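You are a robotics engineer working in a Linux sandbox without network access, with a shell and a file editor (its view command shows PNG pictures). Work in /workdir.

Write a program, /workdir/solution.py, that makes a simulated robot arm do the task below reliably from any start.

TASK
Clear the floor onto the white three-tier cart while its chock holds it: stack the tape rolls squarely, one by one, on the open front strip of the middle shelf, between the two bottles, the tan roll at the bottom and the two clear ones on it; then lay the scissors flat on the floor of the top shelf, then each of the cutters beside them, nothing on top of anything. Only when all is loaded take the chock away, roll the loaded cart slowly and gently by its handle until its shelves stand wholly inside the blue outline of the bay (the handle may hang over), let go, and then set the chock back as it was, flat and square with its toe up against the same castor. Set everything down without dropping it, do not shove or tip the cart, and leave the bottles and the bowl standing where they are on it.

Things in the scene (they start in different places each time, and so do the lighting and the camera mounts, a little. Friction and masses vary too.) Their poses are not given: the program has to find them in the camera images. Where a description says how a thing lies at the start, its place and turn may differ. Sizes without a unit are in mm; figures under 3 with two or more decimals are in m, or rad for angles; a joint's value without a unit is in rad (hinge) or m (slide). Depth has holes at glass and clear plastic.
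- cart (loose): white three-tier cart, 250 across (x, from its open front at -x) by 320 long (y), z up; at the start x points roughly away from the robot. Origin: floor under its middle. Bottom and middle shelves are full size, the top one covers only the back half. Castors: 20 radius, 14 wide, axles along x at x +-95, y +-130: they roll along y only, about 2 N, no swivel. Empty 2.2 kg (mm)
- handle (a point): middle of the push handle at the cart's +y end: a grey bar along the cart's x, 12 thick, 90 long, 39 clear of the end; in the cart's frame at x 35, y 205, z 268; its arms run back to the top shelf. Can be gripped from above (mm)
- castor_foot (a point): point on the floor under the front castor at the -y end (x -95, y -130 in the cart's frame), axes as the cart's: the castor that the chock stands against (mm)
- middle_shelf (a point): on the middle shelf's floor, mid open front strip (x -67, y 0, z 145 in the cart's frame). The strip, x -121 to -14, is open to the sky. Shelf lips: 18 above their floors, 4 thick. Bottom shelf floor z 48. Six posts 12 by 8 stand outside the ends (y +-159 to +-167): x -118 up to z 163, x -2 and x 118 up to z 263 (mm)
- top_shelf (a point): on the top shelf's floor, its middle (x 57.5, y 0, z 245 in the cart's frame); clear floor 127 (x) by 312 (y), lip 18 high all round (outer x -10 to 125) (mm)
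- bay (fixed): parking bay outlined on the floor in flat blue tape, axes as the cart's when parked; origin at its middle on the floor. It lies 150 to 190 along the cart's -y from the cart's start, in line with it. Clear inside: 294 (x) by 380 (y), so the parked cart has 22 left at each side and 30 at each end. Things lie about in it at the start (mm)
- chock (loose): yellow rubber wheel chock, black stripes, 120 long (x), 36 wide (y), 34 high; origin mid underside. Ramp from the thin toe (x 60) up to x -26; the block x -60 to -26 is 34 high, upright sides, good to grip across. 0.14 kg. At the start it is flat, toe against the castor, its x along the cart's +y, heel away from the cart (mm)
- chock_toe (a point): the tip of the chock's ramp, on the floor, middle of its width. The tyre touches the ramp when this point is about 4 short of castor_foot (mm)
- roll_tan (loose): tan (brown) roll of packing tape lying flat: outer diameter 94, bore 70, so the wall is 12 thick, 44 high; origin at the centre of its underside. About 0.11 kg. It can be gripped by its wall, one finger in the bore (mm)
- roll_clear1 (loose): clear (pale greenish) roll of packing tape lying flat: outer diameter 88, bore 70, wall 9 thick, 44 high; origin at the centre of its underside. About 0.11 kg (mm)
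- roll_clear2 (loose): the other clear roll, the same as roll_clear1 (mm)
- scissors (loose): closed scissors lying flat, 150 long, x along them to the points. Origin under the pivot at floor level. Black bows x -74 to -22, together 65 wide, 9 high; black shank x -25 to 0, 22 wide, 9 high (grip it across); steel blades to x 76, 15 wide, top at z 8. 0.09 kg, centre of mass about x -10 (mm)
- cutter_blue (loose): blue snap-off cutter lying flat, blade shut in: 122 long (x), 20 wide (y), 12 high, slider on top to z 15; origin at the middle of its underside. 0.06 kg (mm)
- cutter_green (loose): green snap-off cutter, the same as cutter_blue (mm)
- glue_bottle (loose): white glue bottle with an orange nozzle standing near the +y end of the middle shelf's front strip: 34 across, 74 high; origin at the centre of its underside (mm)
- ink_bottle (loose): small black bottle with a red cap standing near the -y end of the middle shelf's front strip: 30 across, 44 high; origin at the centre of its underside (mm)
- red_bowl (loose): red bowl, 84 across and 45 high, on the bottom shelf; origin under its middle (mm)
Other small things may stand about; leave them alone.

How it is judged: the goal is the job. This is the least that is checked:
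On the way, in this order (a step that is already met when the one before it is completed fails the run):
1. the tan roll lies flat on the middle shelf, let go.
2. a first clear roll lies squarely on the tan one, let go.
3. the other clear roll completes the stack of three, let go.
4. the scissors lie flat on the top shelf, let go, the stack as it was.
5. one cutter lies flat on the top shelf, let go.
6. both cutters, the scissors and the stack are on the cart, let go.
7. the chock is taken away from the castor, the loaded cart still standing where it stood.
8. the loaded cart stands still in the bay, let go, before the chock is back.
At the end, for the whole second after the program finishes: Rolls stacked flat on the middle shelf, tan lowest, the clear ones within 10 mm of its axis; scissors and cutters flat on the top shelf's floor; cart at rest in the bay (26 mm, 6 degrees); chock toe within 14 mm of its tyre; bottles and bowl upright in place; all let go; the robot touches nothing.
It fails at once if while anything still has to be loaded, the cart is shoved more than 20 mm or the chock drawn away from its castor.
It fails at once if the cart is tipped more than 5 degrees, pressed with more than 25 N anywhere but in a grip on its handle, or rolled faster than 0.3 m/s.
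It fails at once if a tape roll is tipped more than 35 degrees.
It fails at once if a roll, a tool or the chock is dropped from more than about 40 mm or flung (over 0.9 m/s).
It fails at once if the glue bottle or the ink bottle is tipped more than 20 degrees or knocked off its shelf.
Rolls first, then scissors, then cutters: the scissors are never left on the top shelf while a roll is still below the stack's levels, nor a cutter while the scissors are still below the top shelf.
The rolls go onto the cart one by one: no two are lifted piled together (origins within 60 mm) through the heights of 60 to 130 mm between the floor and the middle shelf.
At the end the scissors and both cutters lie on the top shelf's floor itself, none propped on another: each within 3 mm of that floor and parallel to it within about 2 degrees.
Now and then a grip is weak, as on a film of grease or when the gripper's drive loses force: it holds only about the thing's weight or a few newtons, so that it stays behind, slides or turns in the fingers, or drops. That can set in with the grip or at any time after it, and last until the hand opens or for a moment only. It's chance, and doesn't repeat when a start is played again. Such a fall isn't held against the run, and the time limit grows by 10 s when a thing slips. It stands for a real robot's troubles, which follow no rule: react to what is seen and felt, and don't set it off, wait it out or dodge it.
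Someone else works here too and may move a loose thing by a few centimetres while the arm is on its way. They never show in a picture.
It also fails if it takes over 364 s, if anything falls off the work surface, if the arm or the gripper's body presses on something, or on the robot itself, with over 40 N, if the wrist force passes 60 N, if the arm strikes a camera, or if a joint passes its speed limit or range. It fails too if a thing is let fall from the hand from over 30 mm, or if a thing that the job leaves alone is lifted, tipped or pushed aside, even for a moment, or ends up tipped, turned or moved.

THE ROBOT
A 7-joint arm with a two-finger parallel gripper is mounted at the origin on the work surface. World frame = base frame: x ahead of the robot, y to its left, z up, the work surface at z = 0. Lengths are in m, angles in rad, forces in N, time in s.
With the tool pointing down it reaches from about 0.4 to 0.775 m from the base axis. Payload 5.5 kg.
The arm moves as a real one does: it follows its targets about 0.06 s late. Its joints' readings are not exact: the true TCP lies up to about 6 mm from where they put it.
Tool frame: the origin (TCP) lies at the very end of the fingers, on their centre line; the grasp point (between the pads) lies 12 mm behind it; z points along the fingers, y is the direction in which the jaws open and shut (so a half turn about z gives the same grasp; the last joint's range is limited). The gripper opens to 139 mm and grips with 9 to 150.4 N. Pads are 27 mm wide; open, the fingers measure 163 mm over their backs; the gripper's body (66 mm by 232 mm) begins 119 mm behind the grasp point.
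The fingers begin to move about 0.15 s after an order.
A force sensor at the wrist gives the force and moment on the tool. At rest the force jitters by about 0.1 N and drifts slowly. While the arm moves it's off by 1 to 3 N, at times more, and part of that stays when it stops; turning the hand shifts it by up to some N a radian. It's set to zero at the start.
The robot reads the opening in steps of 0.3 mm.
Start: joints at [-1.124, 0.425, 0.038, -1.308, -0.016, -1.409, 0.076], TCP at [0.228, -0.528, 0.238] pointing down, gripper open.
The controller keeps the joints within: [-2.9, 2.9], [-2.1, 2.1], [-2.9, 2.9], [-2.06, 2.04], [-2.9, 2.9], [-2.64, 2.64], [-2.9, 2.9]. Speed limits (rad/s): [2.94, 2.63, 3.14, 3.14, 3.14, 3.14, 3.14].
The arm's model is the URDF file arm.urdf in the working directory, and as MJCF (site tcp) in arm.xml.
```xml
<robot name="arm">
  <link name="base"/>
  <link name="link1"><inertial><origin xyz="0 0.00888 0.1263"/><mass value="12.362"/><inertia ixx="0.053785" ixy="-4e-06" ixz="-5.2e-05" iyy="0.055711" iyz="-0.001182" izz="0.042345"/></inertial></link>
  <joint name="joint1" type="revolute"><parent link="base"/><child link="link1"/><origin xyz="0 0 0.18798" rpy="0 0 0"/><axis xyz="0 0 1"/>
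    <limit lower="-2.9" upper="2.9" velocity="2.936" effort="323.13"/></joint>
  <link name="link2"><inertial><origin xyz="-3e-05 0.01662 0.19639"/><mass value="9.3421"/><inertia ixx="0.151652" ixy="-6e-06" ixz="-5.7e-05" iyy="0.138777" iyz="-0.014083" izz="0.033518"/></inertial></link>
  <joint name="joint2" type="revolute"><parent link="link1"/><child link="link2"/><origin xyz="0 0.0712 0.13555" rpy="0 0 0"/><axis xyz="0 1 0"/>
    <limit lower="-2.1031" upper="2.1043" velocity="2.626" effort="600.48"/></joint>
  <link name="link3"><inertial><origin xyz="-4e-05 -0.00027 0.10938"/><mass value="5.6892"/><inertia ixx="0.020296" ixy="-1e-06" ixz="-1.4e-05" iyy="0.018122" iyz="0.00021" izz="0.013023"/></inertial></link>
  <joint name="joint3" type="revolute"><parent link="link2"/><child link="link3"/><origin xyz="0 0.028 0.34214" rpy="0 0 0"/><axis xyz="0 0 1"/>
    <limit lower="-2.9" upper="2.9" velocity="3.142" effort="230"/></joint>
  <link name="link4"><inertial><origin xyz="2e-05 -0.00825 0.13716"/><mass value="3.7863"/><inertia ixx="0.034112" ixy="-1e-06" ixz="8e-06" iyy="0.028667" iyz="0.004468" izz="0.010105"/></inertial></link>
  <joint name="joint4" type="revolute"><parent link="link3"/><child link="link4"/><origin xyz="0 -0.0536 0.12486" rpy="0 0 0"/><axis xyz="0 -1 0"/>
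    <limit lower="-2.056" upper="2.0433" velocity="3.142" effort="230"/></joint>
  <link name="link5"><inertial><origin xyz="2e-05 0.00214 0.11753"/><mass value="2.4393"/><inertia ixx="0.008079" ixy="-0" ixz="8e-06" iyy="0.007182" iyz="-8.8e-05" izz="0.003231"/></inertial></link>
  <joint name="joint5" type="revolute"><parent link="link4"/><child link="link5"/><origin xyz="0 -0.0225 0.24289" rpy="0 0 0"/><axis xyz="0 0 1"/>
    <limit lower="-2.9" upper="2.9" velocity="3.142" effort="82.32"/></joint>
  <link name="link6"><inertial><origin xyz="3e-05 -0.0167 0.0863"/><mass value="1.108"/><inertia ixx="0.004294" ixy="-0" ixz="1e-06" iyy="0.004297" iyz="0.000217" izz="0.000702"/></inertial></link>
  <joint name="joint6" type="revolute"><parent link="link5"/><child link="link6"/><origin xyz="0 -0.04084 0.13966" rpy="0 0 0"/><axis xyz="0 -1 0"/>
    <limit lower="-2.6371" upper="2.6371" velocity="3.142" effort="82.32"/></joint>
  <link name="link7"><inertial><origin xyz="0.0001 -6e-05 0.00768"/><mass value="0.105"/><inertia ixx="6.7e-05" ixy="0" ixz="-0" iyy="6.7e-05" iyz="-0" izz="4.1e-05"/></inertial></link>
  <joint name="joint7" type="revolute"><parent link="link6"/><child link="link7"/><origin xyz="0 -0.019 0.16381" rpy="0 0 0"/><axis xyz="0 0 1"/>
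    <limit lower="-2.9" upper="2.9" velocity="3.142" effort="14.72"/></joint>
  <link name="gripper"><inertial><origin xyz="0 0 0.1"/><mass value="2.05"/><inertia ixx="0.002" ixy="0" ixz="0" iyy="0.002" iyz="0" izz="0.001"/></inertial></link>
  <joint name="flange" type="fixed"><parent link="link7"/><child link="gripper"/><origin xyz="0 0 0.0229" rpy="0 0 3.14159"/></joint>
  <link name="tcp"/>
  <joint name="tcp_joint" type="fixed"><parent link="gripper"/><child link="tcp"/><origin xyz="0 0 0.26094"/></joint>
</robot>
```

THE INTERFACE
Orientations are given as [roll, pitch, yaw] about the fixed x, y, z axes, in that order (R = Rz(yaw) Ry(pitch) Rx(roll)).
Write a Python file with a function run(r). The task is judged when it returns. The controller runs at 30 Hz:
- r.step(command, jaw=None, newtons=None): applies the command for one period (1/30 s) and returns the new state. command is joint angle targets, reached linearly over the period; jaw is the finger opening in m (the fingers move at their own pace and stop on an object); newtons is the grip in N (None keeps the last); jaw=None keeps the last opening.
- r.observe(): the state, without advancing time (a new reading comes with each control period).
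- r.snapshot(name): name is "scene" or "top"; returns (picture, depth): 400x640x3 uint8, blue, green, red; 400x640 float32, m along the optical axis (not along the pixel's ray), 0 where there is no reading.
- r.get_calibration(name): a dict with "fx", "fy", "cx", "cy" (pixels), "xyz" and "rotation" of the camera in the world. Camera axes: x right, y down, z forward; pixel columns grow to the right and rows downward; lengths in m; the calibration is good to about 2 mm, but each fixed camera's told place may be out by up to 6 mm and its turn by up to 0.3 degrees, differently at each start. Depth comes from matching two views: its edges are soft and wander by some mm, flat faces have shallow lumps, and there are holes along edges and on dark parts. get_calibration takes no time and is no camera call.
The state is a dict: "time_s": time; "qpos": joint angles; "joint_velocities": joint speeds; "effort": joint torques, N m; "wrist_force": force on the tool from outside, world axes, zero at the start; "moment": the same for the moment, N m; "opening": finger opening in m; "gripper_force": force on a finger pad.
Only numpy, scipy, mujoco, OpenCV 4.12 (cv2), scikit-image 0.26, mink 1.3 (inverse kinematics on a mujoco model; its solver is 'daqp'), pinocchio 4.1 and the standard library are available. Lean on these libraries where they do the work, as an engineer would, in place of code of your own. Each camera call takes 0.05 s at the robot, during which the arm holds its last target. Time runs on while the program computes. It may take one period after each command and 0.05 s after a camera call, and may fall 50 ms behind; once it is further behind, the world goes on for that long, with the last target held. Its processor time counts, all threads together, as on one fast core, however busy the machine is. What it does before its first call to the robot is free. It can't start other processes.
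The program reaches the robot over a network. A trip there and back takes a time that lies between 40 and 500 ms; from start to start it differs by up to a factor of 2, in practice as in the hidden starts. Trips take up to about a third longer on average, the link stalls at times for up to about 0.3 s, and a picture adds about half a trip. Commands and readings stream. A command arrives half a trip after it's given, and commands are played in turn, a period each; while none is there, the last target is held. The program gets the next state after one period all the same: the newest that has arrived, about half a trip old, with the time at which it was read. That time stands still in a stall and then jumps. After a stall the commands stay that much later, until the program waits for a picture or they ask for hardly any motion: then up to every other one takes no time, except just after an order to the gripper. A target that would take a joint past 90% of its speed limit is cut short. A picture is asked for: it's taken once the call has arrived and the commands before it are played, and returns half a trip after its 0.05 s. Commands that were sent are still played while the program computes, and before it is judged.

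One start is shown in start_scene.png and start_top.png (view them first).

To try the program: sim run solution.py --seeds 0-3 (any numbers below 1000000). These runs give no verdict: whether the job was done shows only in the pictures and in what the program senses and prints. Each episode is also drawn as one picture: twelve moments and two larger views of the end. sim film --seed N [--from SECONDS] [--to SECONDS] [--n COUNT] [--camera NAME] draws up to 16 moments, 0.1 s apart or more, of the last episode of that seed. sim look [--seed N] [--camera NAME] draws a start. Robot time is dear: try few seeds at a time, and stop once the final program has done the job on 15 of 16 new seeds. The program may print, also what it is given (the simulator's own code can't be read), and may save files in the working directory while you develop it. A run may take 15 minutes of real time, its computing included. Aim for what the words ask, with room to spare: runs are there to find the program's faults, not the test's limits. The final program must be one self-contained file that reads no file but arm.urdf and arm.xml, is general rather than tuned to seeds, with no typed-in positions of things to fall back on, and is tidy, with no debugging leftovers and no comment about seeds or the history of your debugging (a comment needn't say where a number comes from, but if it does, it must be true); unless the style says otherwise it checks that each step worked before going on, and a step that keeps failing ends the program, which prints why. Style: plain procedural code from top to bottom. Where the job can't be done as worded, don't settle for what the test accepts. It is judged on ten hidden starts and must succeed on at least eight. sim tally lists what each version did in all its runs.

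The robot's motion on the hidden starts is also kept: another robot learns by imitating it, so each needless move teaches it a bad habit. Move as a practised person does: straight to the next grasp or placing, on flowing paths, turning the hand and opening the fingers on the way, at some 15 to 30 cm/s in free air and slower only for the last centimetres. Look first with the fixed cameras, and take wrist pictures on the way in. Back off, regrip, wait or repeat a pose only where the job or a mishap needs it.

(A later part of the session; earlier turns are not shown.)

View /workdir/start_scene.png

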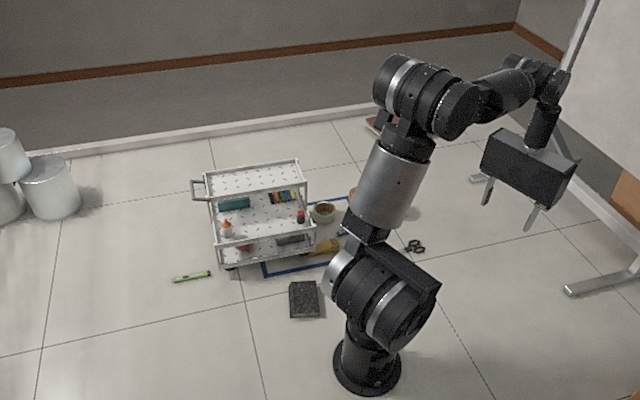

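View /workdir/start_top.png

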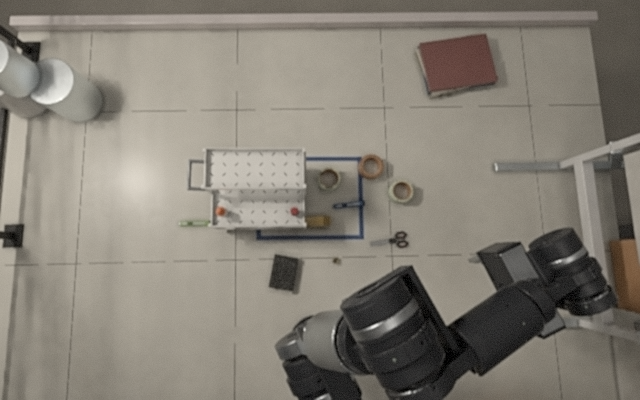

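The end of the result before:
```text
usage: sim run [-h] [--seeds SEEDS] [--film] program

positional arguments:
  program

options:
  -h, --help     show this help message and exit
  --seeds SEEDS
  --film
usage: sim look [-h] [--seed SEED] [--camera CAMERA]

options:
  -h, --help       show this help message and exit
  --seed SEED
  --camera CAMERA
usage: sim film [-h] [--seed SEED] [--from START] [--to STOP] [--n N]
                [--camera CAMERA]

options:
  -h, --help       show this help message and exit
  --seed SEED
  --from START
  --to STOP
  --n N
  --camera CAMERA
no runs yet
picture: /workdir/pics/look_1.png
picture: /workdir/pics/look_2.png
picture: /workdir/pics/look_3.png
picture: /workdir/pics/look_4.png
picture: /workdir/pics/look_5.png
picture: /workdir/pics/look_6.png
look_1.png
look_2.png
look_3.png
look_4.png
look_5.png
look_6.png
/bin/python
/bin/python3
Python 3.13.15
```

```bash
cd /workdir; python -c "
import cv2,numpy as np
ims=[cv2.imread(f'pics/look_{s}.png') for s in range(1,7)]
print(ims[0].shape)
k=ims[0].shape[1]/640
c=[cv2.resize(i[int(90*k):int(330*k),int(130*k):int(490*k)],(720,480),interpolation=cv2.INTER_CUBIC) for i in ims]
cv2.imwrite('pics/m.png',np.vstack([np.hstack(c[i:i+2]) for i in (0,2,4)]))"
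```

View /workdir/pics/m.png

```text
(400, 640, 3)
```

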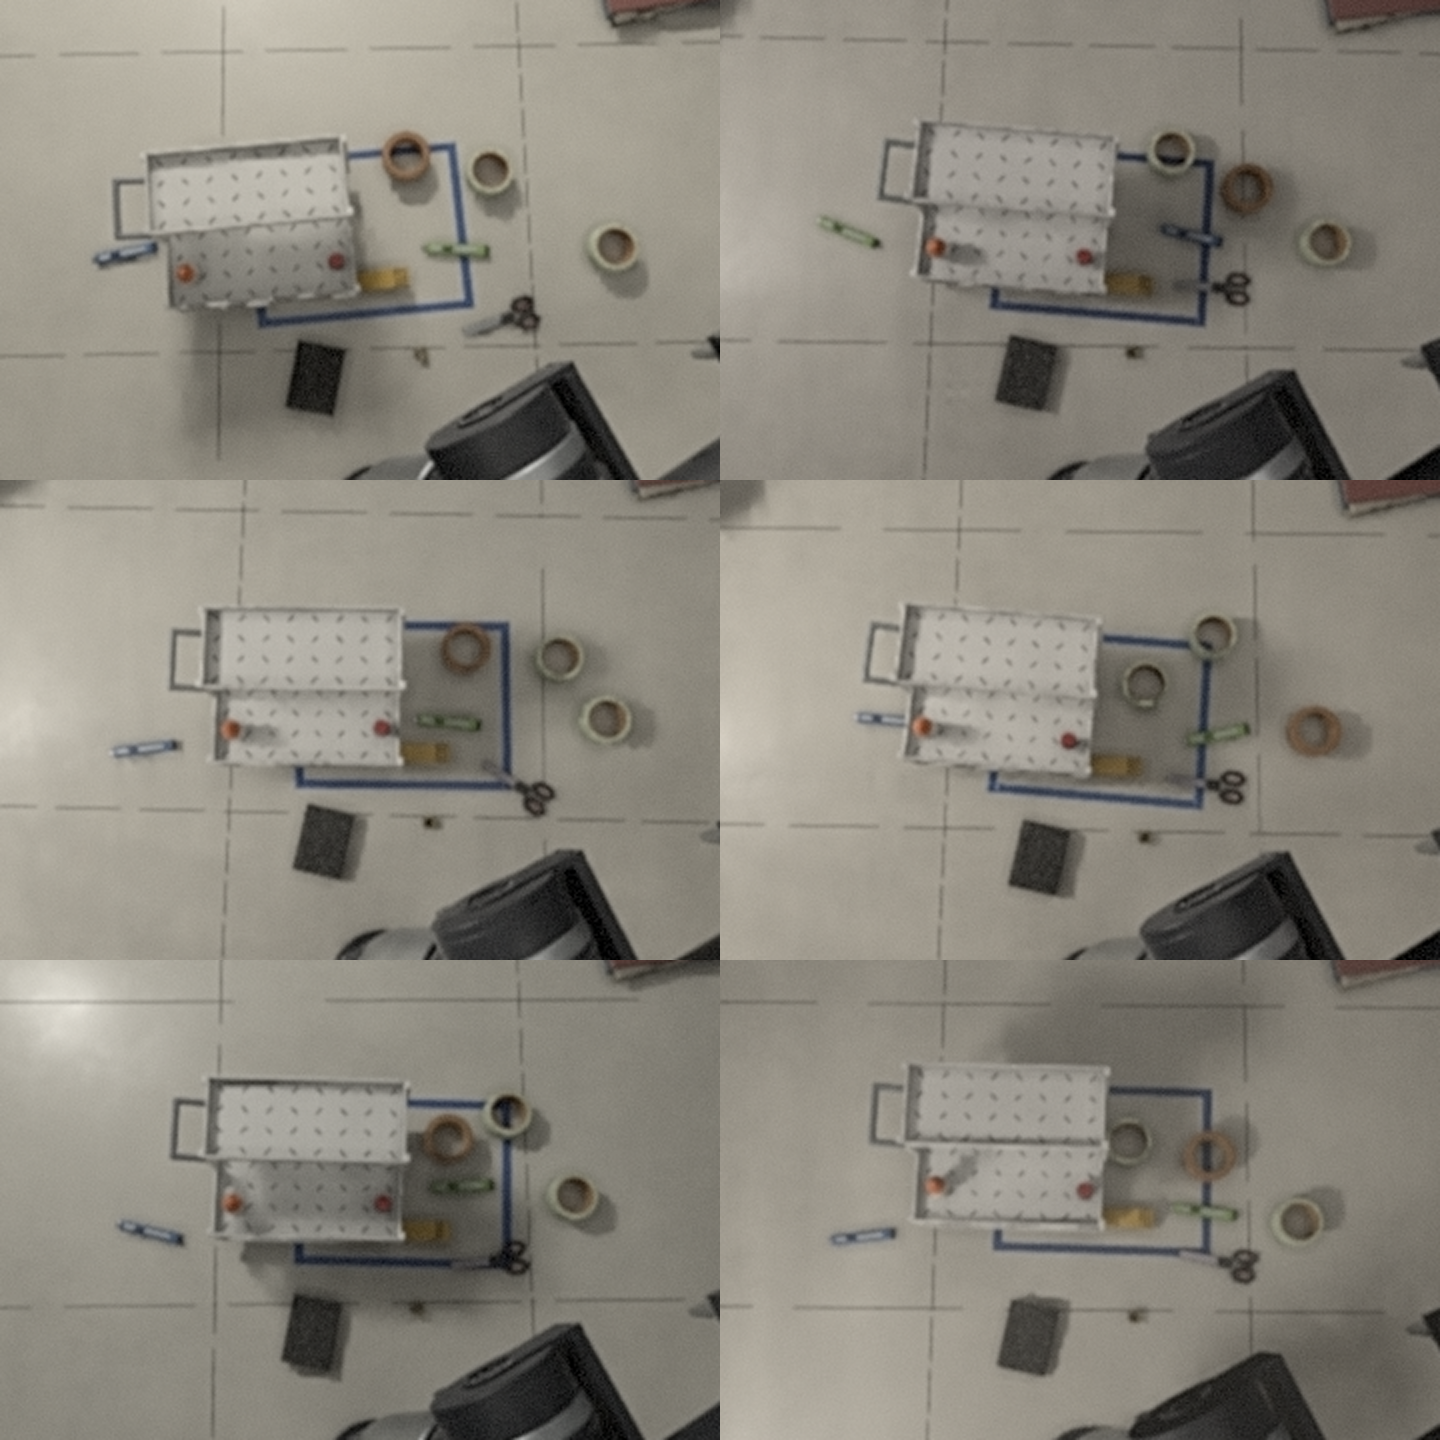

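```bash
cd /workdir; mkdir -p data dev; cat > dev/cap.py <<'E'
import numpy as np, pickle, time, os
def run(r):
    out={}
    s=r.observe(); print(s)
    for n in ("top","scene"):
        t0=r.observe()['time_s']
        out[n]=[r.snapshot(n) for _ in range(2)]
        out[n+'_cal']=r.get_calibration(n)
        print(n,r.observe()['time_s']-t0,out[n+'_cal'])
    f='/workdir/data/cap_%d.pkl'%(abs(out['top_cal']['xyz'][0])*1e9)
    print(f)
    pickle.dump(out,open(f,'wb'))
E
time sim run dev/cap.py --seeds 0-11 > dev/cap.log; head -c 5000 dev/cap.log; ls data
```

```text
seed 0: ran (2.4 s)
  peaks (forces smoothed over 0.04 s; joint_speed as a share of its limit): {'wrist_N': 0.08, 'joint_speed': 0.0}
  printed:
    {'time_s': 0.0, 'qpos': array([-1.1244019 ,  0.42539282,  0.03767255, -1.30898645, -0.01553637,
           -1.40881292,  0.07640352]), 'joint_velocities': array([-0.00121263, -0.0004089 , -0.00064274,  0.00022692,  0.00072546,
            0.00188622,  0.00051887]), 'effort': array([-5.33506363e-02, -6.15943139e+01, -3.02892911e+00,  2.59032044e+01,
           -1.84887478e+00,  7.44070587e-02,  4.77759841e-02]), 'wrist_force': array([0., 0., 0.]), 'moment': array([-0.0031141 , -0.00201431, -0.0046841 ]), 'gripper_force': 0.0, 'opening': 0.138572}
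    top 0.475 {'fx': 364.3612156311424, 'fy': 364.3612156311424, 'cx': 314.60685156724037, 'cy': 200.06009673036127, 'xyz': array([0.34128155, 0.00775505, 1.38097378]), 'rotation': array([-2.98899632e+00, -1.56370319e-03, -1.57811349e+00])}
    scene 0.5583000000000001 {'fx': 458.8351533442543, 'fy': 458.8351533442543, 'cx': 312.9930384047954, 'cy': 200.03235904264278, 'xyz': array([-0.60467143,  0.37230667,  1.27553393]), 'rotation': array([-2.33484674e+00, -1.89166764e-04, -1.87983415e+00])}
    /workdir/data/cap_341281548.pkl
seed 1: ran (2.08 s)
  peaks (forces smoothed over 0.04 s; joint_speed as a share of its limit): {'wrist_N': 0.08, 'joint_speed': 0.0}
  printed:
    {'time_s': 0.0, 'qpos': array([-1.1243996 ,  0.42539492,  0.03766935, -1.30898873, -0.01553572,
           -1.40880686,  0.07639898]), 'joint_velocities': array([-1.03544267e-03,  4.10782298e-05,  1.66895608e-03,  1.27512421e-03,
            8.77550567e-04,  9.66506771e-04,  8.65998718e-04]), 'effort': array([-4.63897708e-02, -6.15425185e+01, -3.00402915e+00,  2.59648611e+01,
           -1.80273605e+00,  9.43001402e-02,  4.69650066e-02]), 'wrist_force': array([0., 0., 0.]), 'moment': array([ 0.00462232, -0.01057565,  0.00312891]), 'gripper_force': 0.0, 'opening': 0.138572}
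    top 0.35 {'fx': 364.3612156311424, 'fy': 364.3612156311424, 'cx': 314.60685156724037, 'cy': 200.06009673036127, 'xyz': array([0.32377553, 0.0183276 , 1.40203317]), 'rotation': array([-2.98093912,  0.00428414, -1.59073607])}
    scene 0.39170000000000005 {'fx': 458.8351533442543, 'fy': 458.8351533442543, 'cx': 312.9930384047954, 'cy': 200.03235904264278, 'xyz': array([-0.60187801,  0.35089291,  1.23715936]), 'rotation': array([-2.31966035e+00, -1.58799115e-03, -1.84806922e+00])}
    /workdir/data/cap_323775525.pkl
seed 2: ran (2.38 s)
  peaks (forces smoothed over 0.04 s; joint_speed as a share of its limit): {'wrist_N': 0.08, 'joint_speed': 0.0}
  printed:
    {'time_s': 0.0, 'qpos': array([-1.12439652,  0.425395  ,  0.03767083, -1.30898666, -0.01553822,
           -1.40880502,  0.07640051]), 'joint_velocities': array([ 0.00075434,  0.00052451,  0.00108686, -0.00065642,  0.00072798,
            0.00034826,  0.00049146]), 'effort': array([-5.42850460e-02, -6.15900608e+01, -3.08144154e+00,  2.59026395e+01,
           -1.83468487e+00,  7.79223422e-02, -8.24898390e-03]), 'wrist_force': array([0., 0., 0.]), 'moment': array([ 0.00116411,  0.00607326, -0.00330772]), 'gripper_force': 0.0, 'opening': 0.138572}
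    top 0.475 {'fx': 364.3612156311424, 'fy': 364.3612156311424, 'cx': 314.60685156724037, 'cy': 200.06009673036127, 'xyz': array([0.33520492, 0.0352829 , 1.40734258]), 'rotation': array([-2.98520045, -0.02547191, -1.55633514])}
    scene 0.5333 {'fx': 458.8351533442543, 'fy': 458.8351533442543, 'cx': 312.9930384047954, 'cy': 200.03235904264278, 'xyz': array([-0.58536311,  0.37846359,  1.26130318]), 'rotation': array([-2.32653671,  0.02661754, -1.91791073])}
    /workdir/data/cap_335204921.pkl
seed 3: ran (2.09 s)
  peaks (forces smoothed over 0.04 s; joint_speed as a share of its limit): {'wrist_N': 0.08, 'joint_speed': 0.0}
  printed:
    {'time_s': 0.0, 'qpos': array([-1.12439874,  0.42539459,  0.03766853, -1.30898692, -0.01553264,
           -1.40880807,  0.07640124]), 'joint_velocities': array([ 0.00012188,  0.00076365,  0.00012162, -0.0003743 ,  0.00014095,
           -0.00069045,  0.00033345]), 'effort': array([-1.69916366e-03, -6.15679424e+01, -3.05439971e+00,  2.58553371e+01,
           -1.83603145e+00,  1.07985721e-01,  5.77749385e-02]), 'wrist_force': array([0., 0., 0.]), 'moment': array([-0.00307635, -0.00427668, -0.00653979]), 'gripper_force': 0.0, 'opening': 0.138572}
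    top 0.3417 {'fx': 364.3612156311424, 'fy': 364.3612156311424, 'cx': 314.60685156724037, 'cy': 200.06009673036127, 'xyz': array([0.34823464, 0.01848465, 1.40825291]), 'rotation': array([-3.01327376,  0.00631054, -1.54754769])}
    scene 0.4 {'fx': 458.8351533442543, 'fy': 458.8351533442543, 'cx': 312.9930384047954, 'cy': 200.03235904264278, 'xyz': array([-0.58613928,  0.36302286,  1.26257807]), 'rotation': array([-2.3282325 ,  0.00308889, -1.88091313])}
    /workdir/data/cap_348234639.pkl
seed 4: ran (2.21 s)
  peaks (forces smoothed over 0.04 s; joint_speed as a share of its limit): {'wrist_N': 0.cap_320571811.pkl
cap_323775525.pkl
cap_324831595.pkl
cap_330737137.pkl
cap_333728813.pkl
cap_334141454.pkl
cap_335204921.pkl
cap_341281548.pkl
cap_348234639.pkl
cap_355728400.pkl
cap_360582261.pkl
cap_360895432.pkl

real	0m15.310s
user	0m0.028s
sys	0m0.007s
```

```bash
cd /workdir; i=0; for f in $(grep -o '/workdir/data/cap_[0-9]*.pkl' dev/cap.log); do mv $f data/s$i.pkl; i=$((i+1)); done; grep -E '^    (top)' dev/cap.log | cut -c1-16
cat > dev/common.py <<'E'
import numpy as np, pickle, cv2
from scipy.spatial.transform import Rotation as Rot
def load(s): return pickle.load(open(f'/workdir/data/s{s}.pkl','rb'))
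def cloud(d,c):
    v,u=np.mgrid[:400,:640]
    p=np.stack([(u-c['cx'])/c['fx']*d,(v-c['cy'])/c['fy']*d,d],-1)
    return p@Rot.from_euler('xyz',c['rotation']).as_matrix().T+c['xyz']
E
cat > dev/v1.py <<'E'
from common import *
rows=[]
for s in (0,4,6):
    D=load(s); im,d=D['top'][0]; P=cloud(d,D['top_cal'])
    z=P[...,2]
    h=cv2.applyColorMap(np.clip((z+.01)/.07*255,0,255).astype(np.uint8),cv2.COLORMAP_TURBO)
    h2=cv2.applyColorMap(np.clip((z-.13)/.15*255,0,255).astype(np.uint8),cv2.COLORMAP_TURBO)
    h[z>.1]=h2[z>.1]; h[d==0]=0
    f=lambda a,i:cv2.resize(a[135:295,165:465],None,fx=3,fy=3,interpolation=i)
    rows.append(np.hstack([f(im,cv2.INTER_CUBIC),f(h,0)]))
    d2=D['top'][1][1]; m=(d>0)&(d2>0)&(abs(z)<.02)
    print(np.median(z[m]),np.std(z[m]),np.std((d-d2)[m]),np.std(im.astype(float)-D['top'][1][0]))
cv2.imwrite('../pics/m.png',np.vstack(rows))
rows=[]
for s in (0,4,6):
    D=load(s); im,d=D['scene'][0]; P=cloud(d,D['scene_cal'])
    z=P[...,2]
    h=cv2.applyColorMap(np.clip((z+.01)/.3*255,0,255).astype(np.uint8),cv2.COLORMAP_TURBO);h[d==0]=0
    f=lambda a,i:cv2.resize(a[145:305,150:450],None,fx=3,fy=3,interpolation=i)
    rows.append(np.hstack([f(im,cv2.INTER_CUBIC),f(h,0)]))
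cv2.imwrite('../pics/m2.png',np.vstack(rows))
E
cd dev; python v1.py
```

View /workdir/pics/m.png

View /workdir/pics/m2.png

```text
    top 0.475 {'
    top 0.35 {'f
    top 0.475 {'
    top 0.3417 {
    top 0.4 {'fx
    top 0.4917 {
    top 0.4833 {
    top 0.3333 {
    top 0.325 {'
    top 0.4833 {
    top 0.4 {'fx
    top 0.3333 {
0.005655571714051177 0.004137160509836791 0.004858869 3.2614020009998237
-0.0012867250862119706 0.0046953372580841495 0.005101708 3.4143704317947483
0.00206272799976559 0.005221573039073702 0.004903622 3.522978916201974
```

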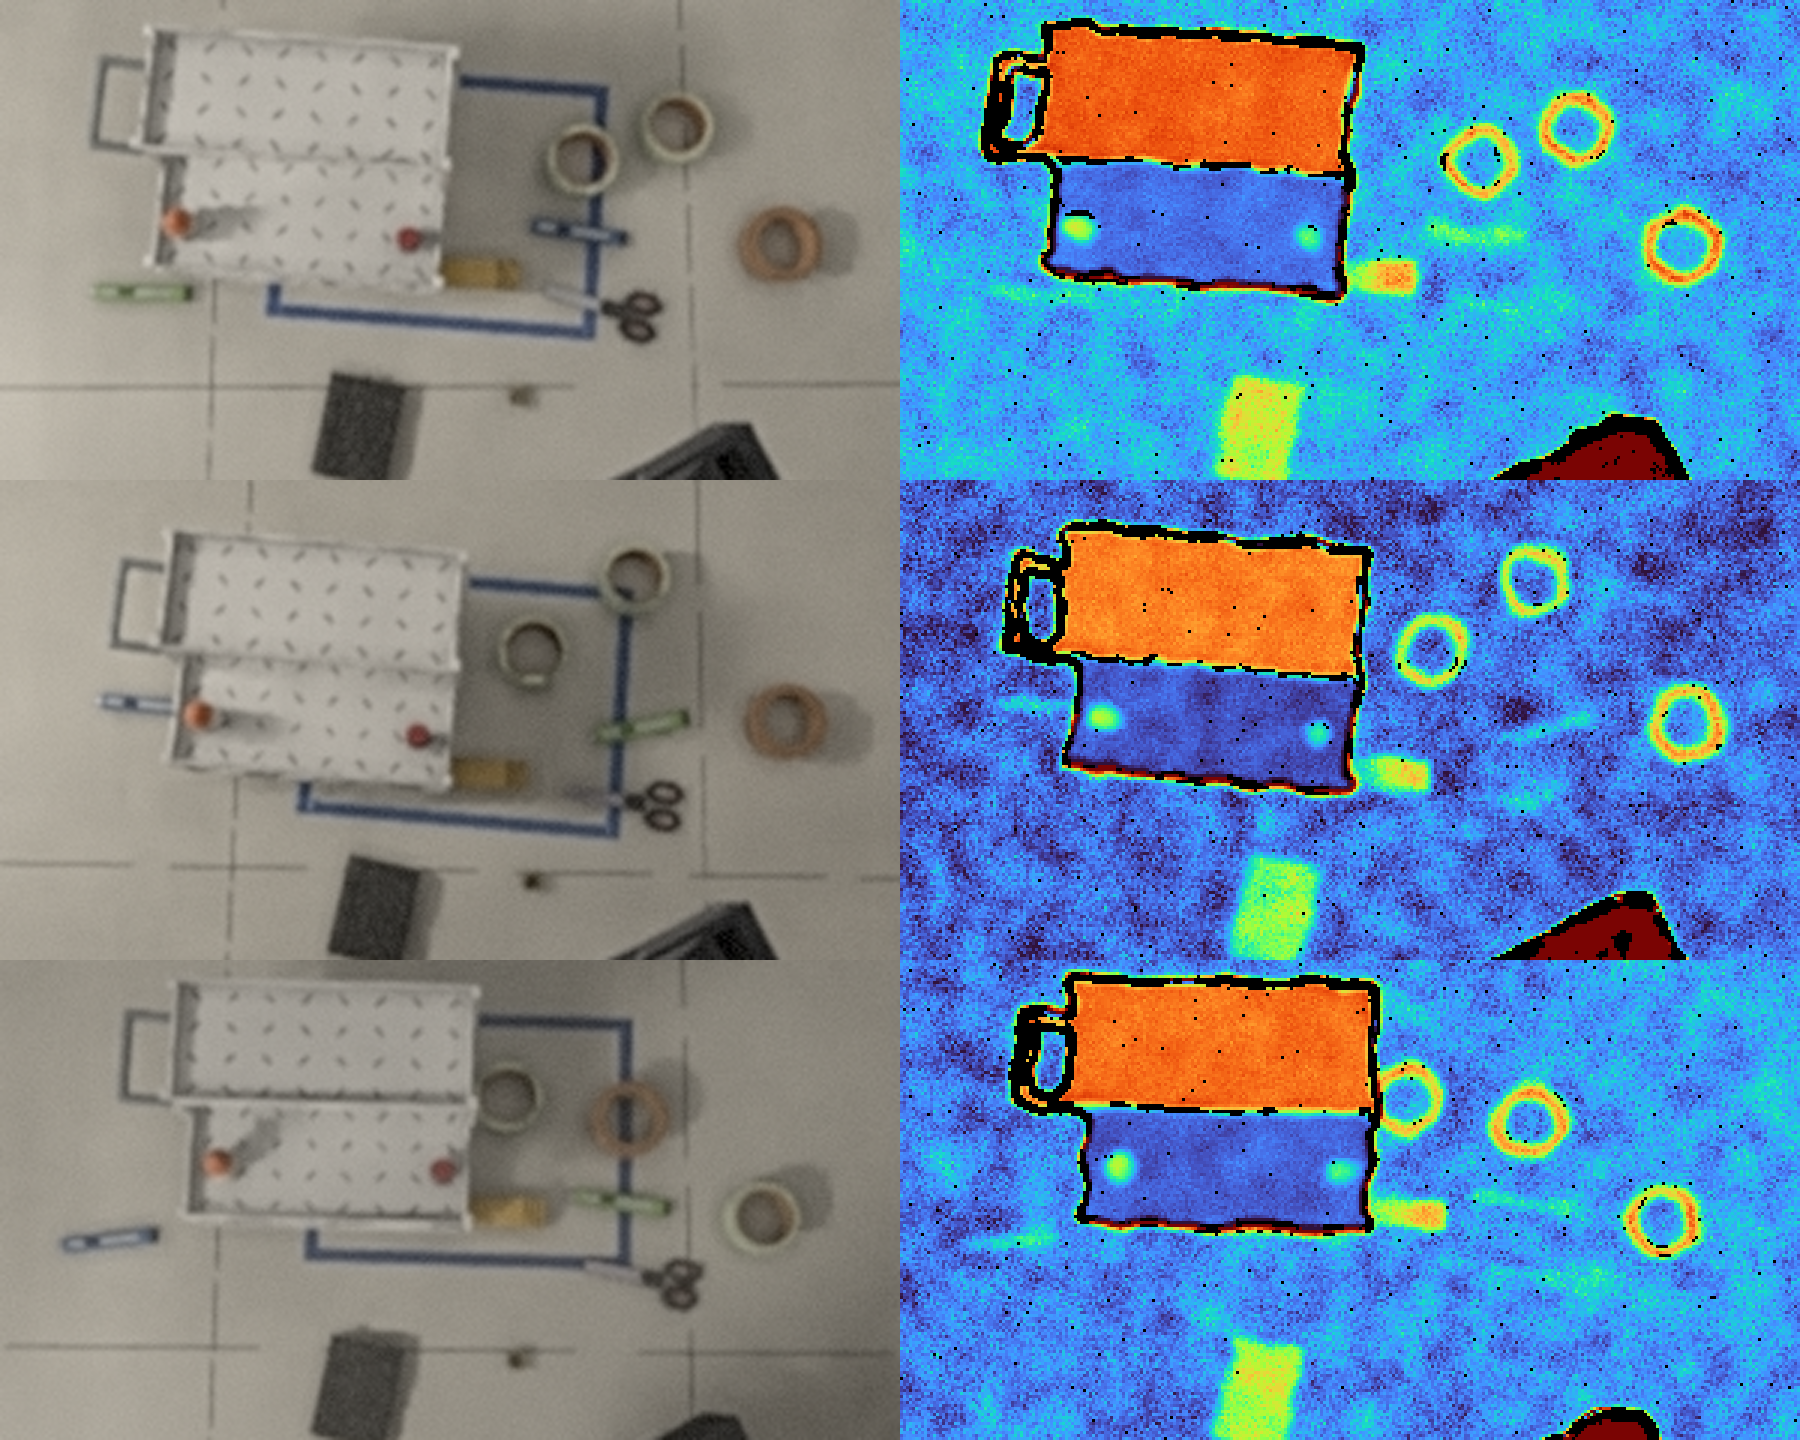

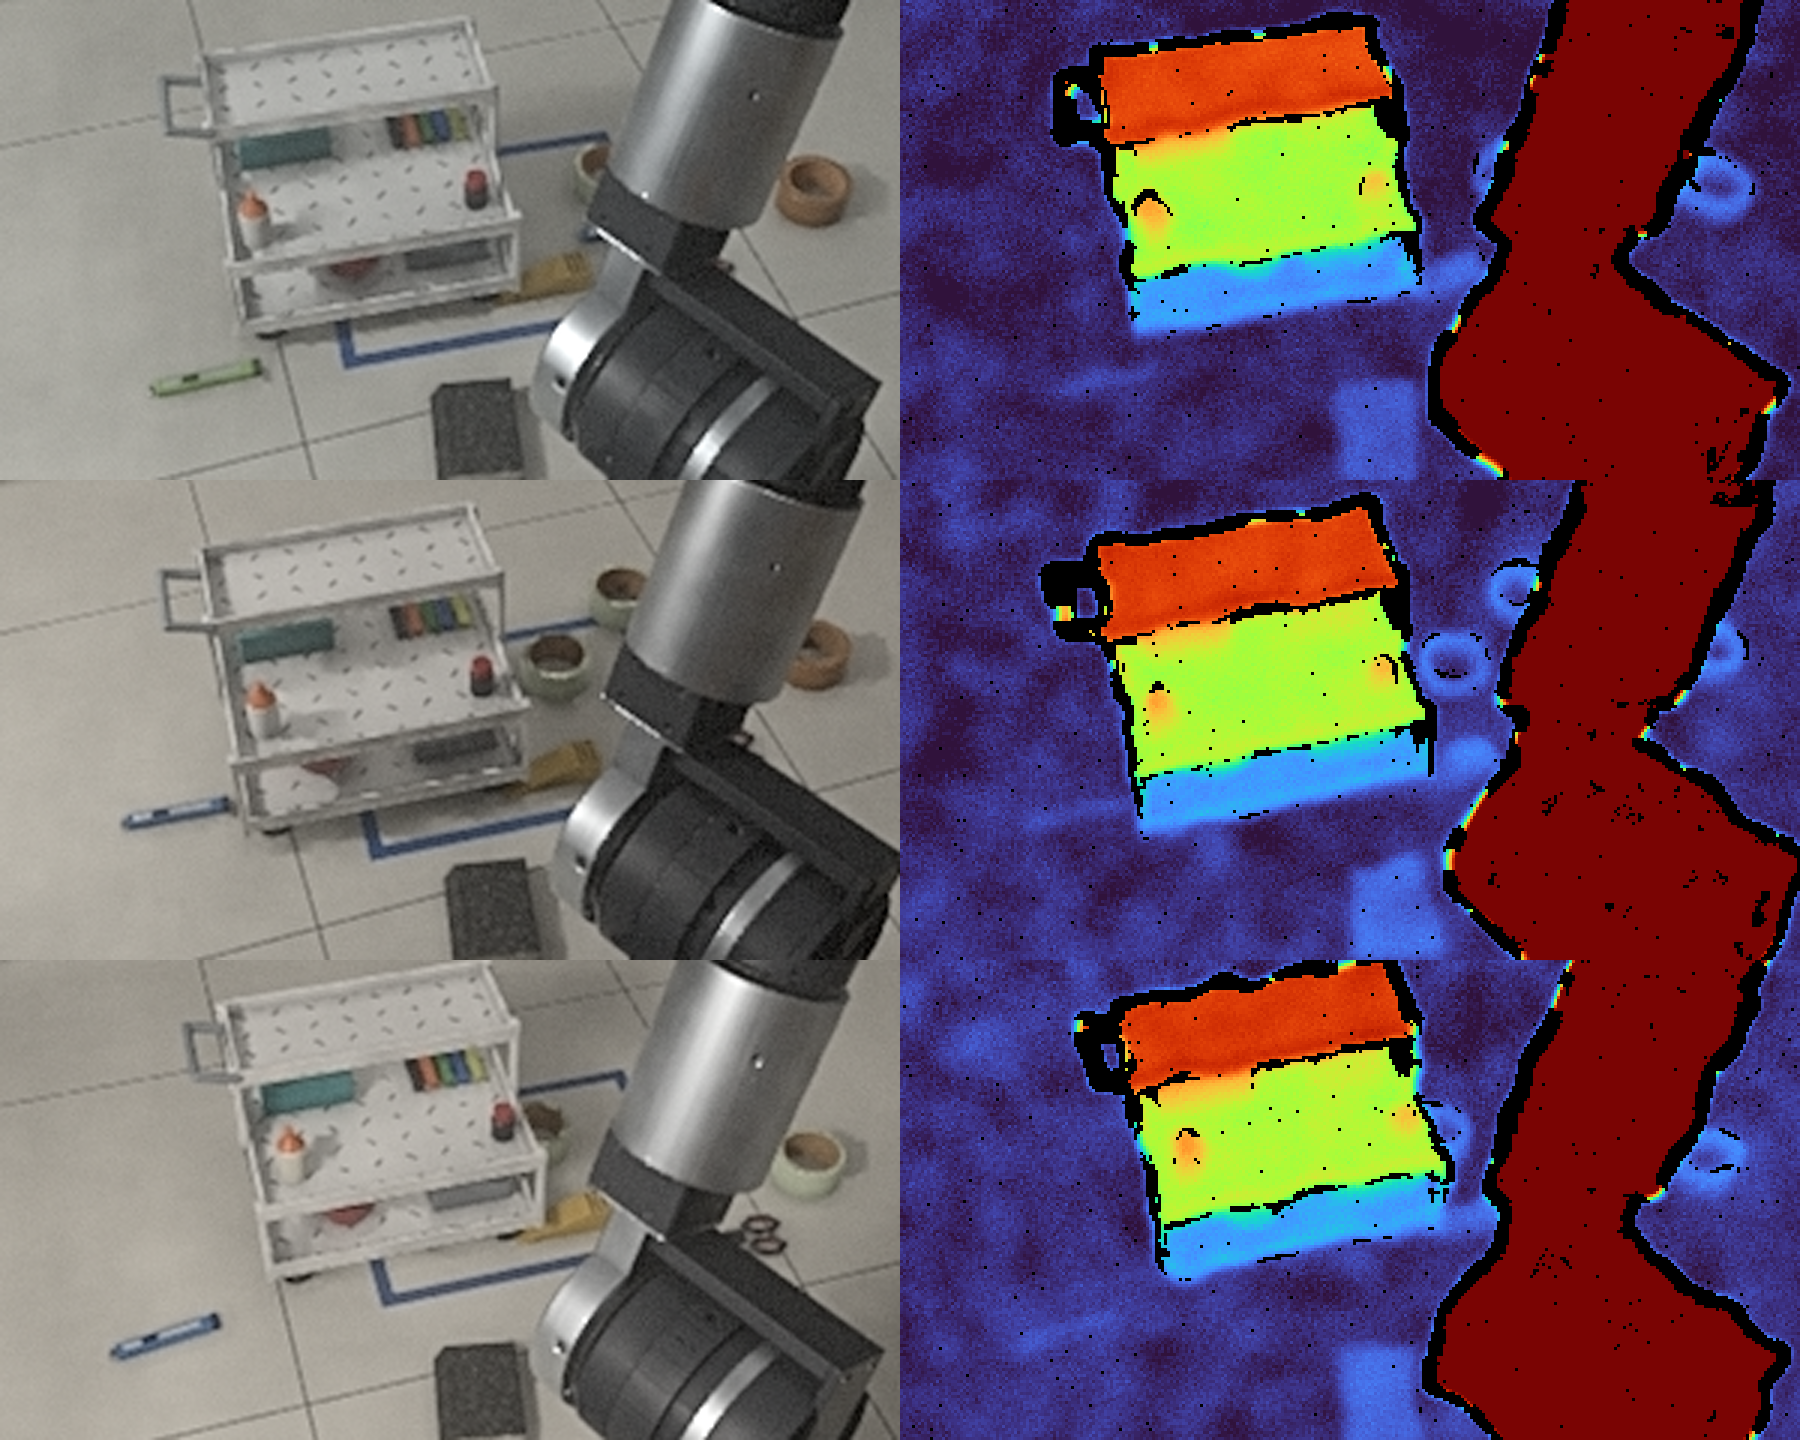

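```bash
cd /workdir/dev; cat > v2.py <<'E'
from common import *
np.set_printoptions(precision=1,suppress=True,linewidth=150)
acc={'top':[],'scene':[]}
for s in range(12):
    D=load(s); o=[]
    for n in ('top','scene'):
      for k in (0,1):
        d=D[n][k][1]; P=cloud(d,D[n+'_cal'])
        m=(d>0)&(abs(P[...,2])<.025)&(P[...,0]>0)&(P[...,0]<1.1)&(abs(P[...,1])<.8)
        p=P[m]; A=np.c_[np.ones(len(p)),p[:,0]-.55,p[:,1]]
        w=np.ones(len(p),bool)
        for _ in range(3):
            c=np.linalg.lstsq(A[w],p[w,2],rcond=None)[0]; e=p[:,2]-A@c; w=abs(e)<2.5*e[w].std()
        o+=[c*1000]
      E=P[...,2]-c[0]-c[1]*(P[...,0]-.55)-c[2]*P[...,1]
      t=(abs(E-.245)<.015)&(abs(P[...,0]-.63)<.1)&(abs(P[...,1]-.2)<.15)
      o+=[round(np.median(E[t])*1000,1)]
      acc[n].append(np.where((d>0)&(abs(E)<.025),E,np.nan))
    print(s,*o)
cv2.imwrite('../pics/m2.png',np.vstack([np.hstack([cv2.applyColorMap(np.clip(cv2.GaussianBlur(np.nan_to_num(a),(0,0),3)/.006*128+128,0,255).astype(np.uint8),cv2.COLORMAP_TURBO) for a in (np.nanmedian(acc[n],0),acc[n][0],acc[n][1])]) for n in acc]))
def ortho(im,c,z,res=.001):
    X,Y=np.meshgrid(np.arange(.83,.33,-res),np.arange(.58,-.48,-res),indexing='ij')
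    p=(np.stack([X,Y,X*0+z],-1)-c['xyz'])@Rot.from_euler('xyz',c['rotation']).as_matrix()
    return cv2.remap(im,(p[...,0]/p[...,2]*c['fx']+c['cx']).astype('f'),(p[...,1]/p[...,2]*c['fy']+c['cy']).astype('f'),cv2.INTER_CUBIC)
ims=[ortho(load(s)['top'][0][0],load(s)['top_cal'],0) for s in range(6,12)]
cv2.imwrite('../pics/m.png',np.vstack([np.hstack(ims[i:i+2]) for i in (0,2,4)]))
E
python v2.py 2>/dev/null
```

View /workdir/pics/m.png

View /workdir/pics/m2.png

```text
0 [ 5.4 -0.7  1.7] [ 5.4 -0.6  1.8] 244.2 [-3.4 -5.9  3.5] [-3.6 -5.   4.4] 245.2
1 [-2.8 -1.5  4.7] [-2.9 -1.6  4.6] 244.5 [-4.3  0.3  3.1] [-4.1  0.5  3.3] 244.9
2 [3.9 2.7 0.6] [4.  2.6 0.5] 244.7 [0.2 0.2 5.4] [ 0.3 -0.2  5.4] 244.3
3 [ 6.3 -0.1 -3.2] [ 6.1 -0.4 -3.1] 244.1 [-2.3  0.7 -1.9] [-2.5  0.9 -1.8] 245.6
4 [-1.3 -1.8 -0.7] [-1.4 -1.8 -0.4] 244.3 [ 0.3 -3.1  1.1] [ 0.7 -2.9  0.6] 244.4
5 [-5.9 -0.4 -0. ] [-6.1 -0.7  0.3] 244.9 [ 2.1 -2.1 -2.1] [ 2.2 -2.2 -2.2] 244.8
6 [ 2.7  0.6 -4.4] [ 2.7  0.5 -4.5] 243.8 [ 2.3  1.  -0.5] [2.8 2.8 0. ] 245.8
7 [ 5.5  3.7 -1. ] [ 5.5  3.5 -0.9] 243.3 [-3.1 -3.   0.8] [-2.6 -2.6  0.6] 245.2
8 [16.1 -0.3  0.1] [16.2 -0.6  0.4] 241.7 [-1.   2.  -4.5] [-1.1  1.7 -4.4] 245.8
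9 [-3.   1.  -0.9] [-3.1  0.5 -0.7] 245.8 [-0.3  1.   4.6] [0.1 2.8 4.2] 247.2
10 [ 2.8 -2.2  3.6] [ 2.9 -2.   3.8] 243.4 [4.  3.3 1.3] [3.7 3.1 1.2] 245.5
11 [-2.9 -4.  -1.2] [-3.1 -3.6 -1. ] 245.8 [-5.4 -2.4 -1.1] [-5.5 -3.1 -1.3] 244.2
```

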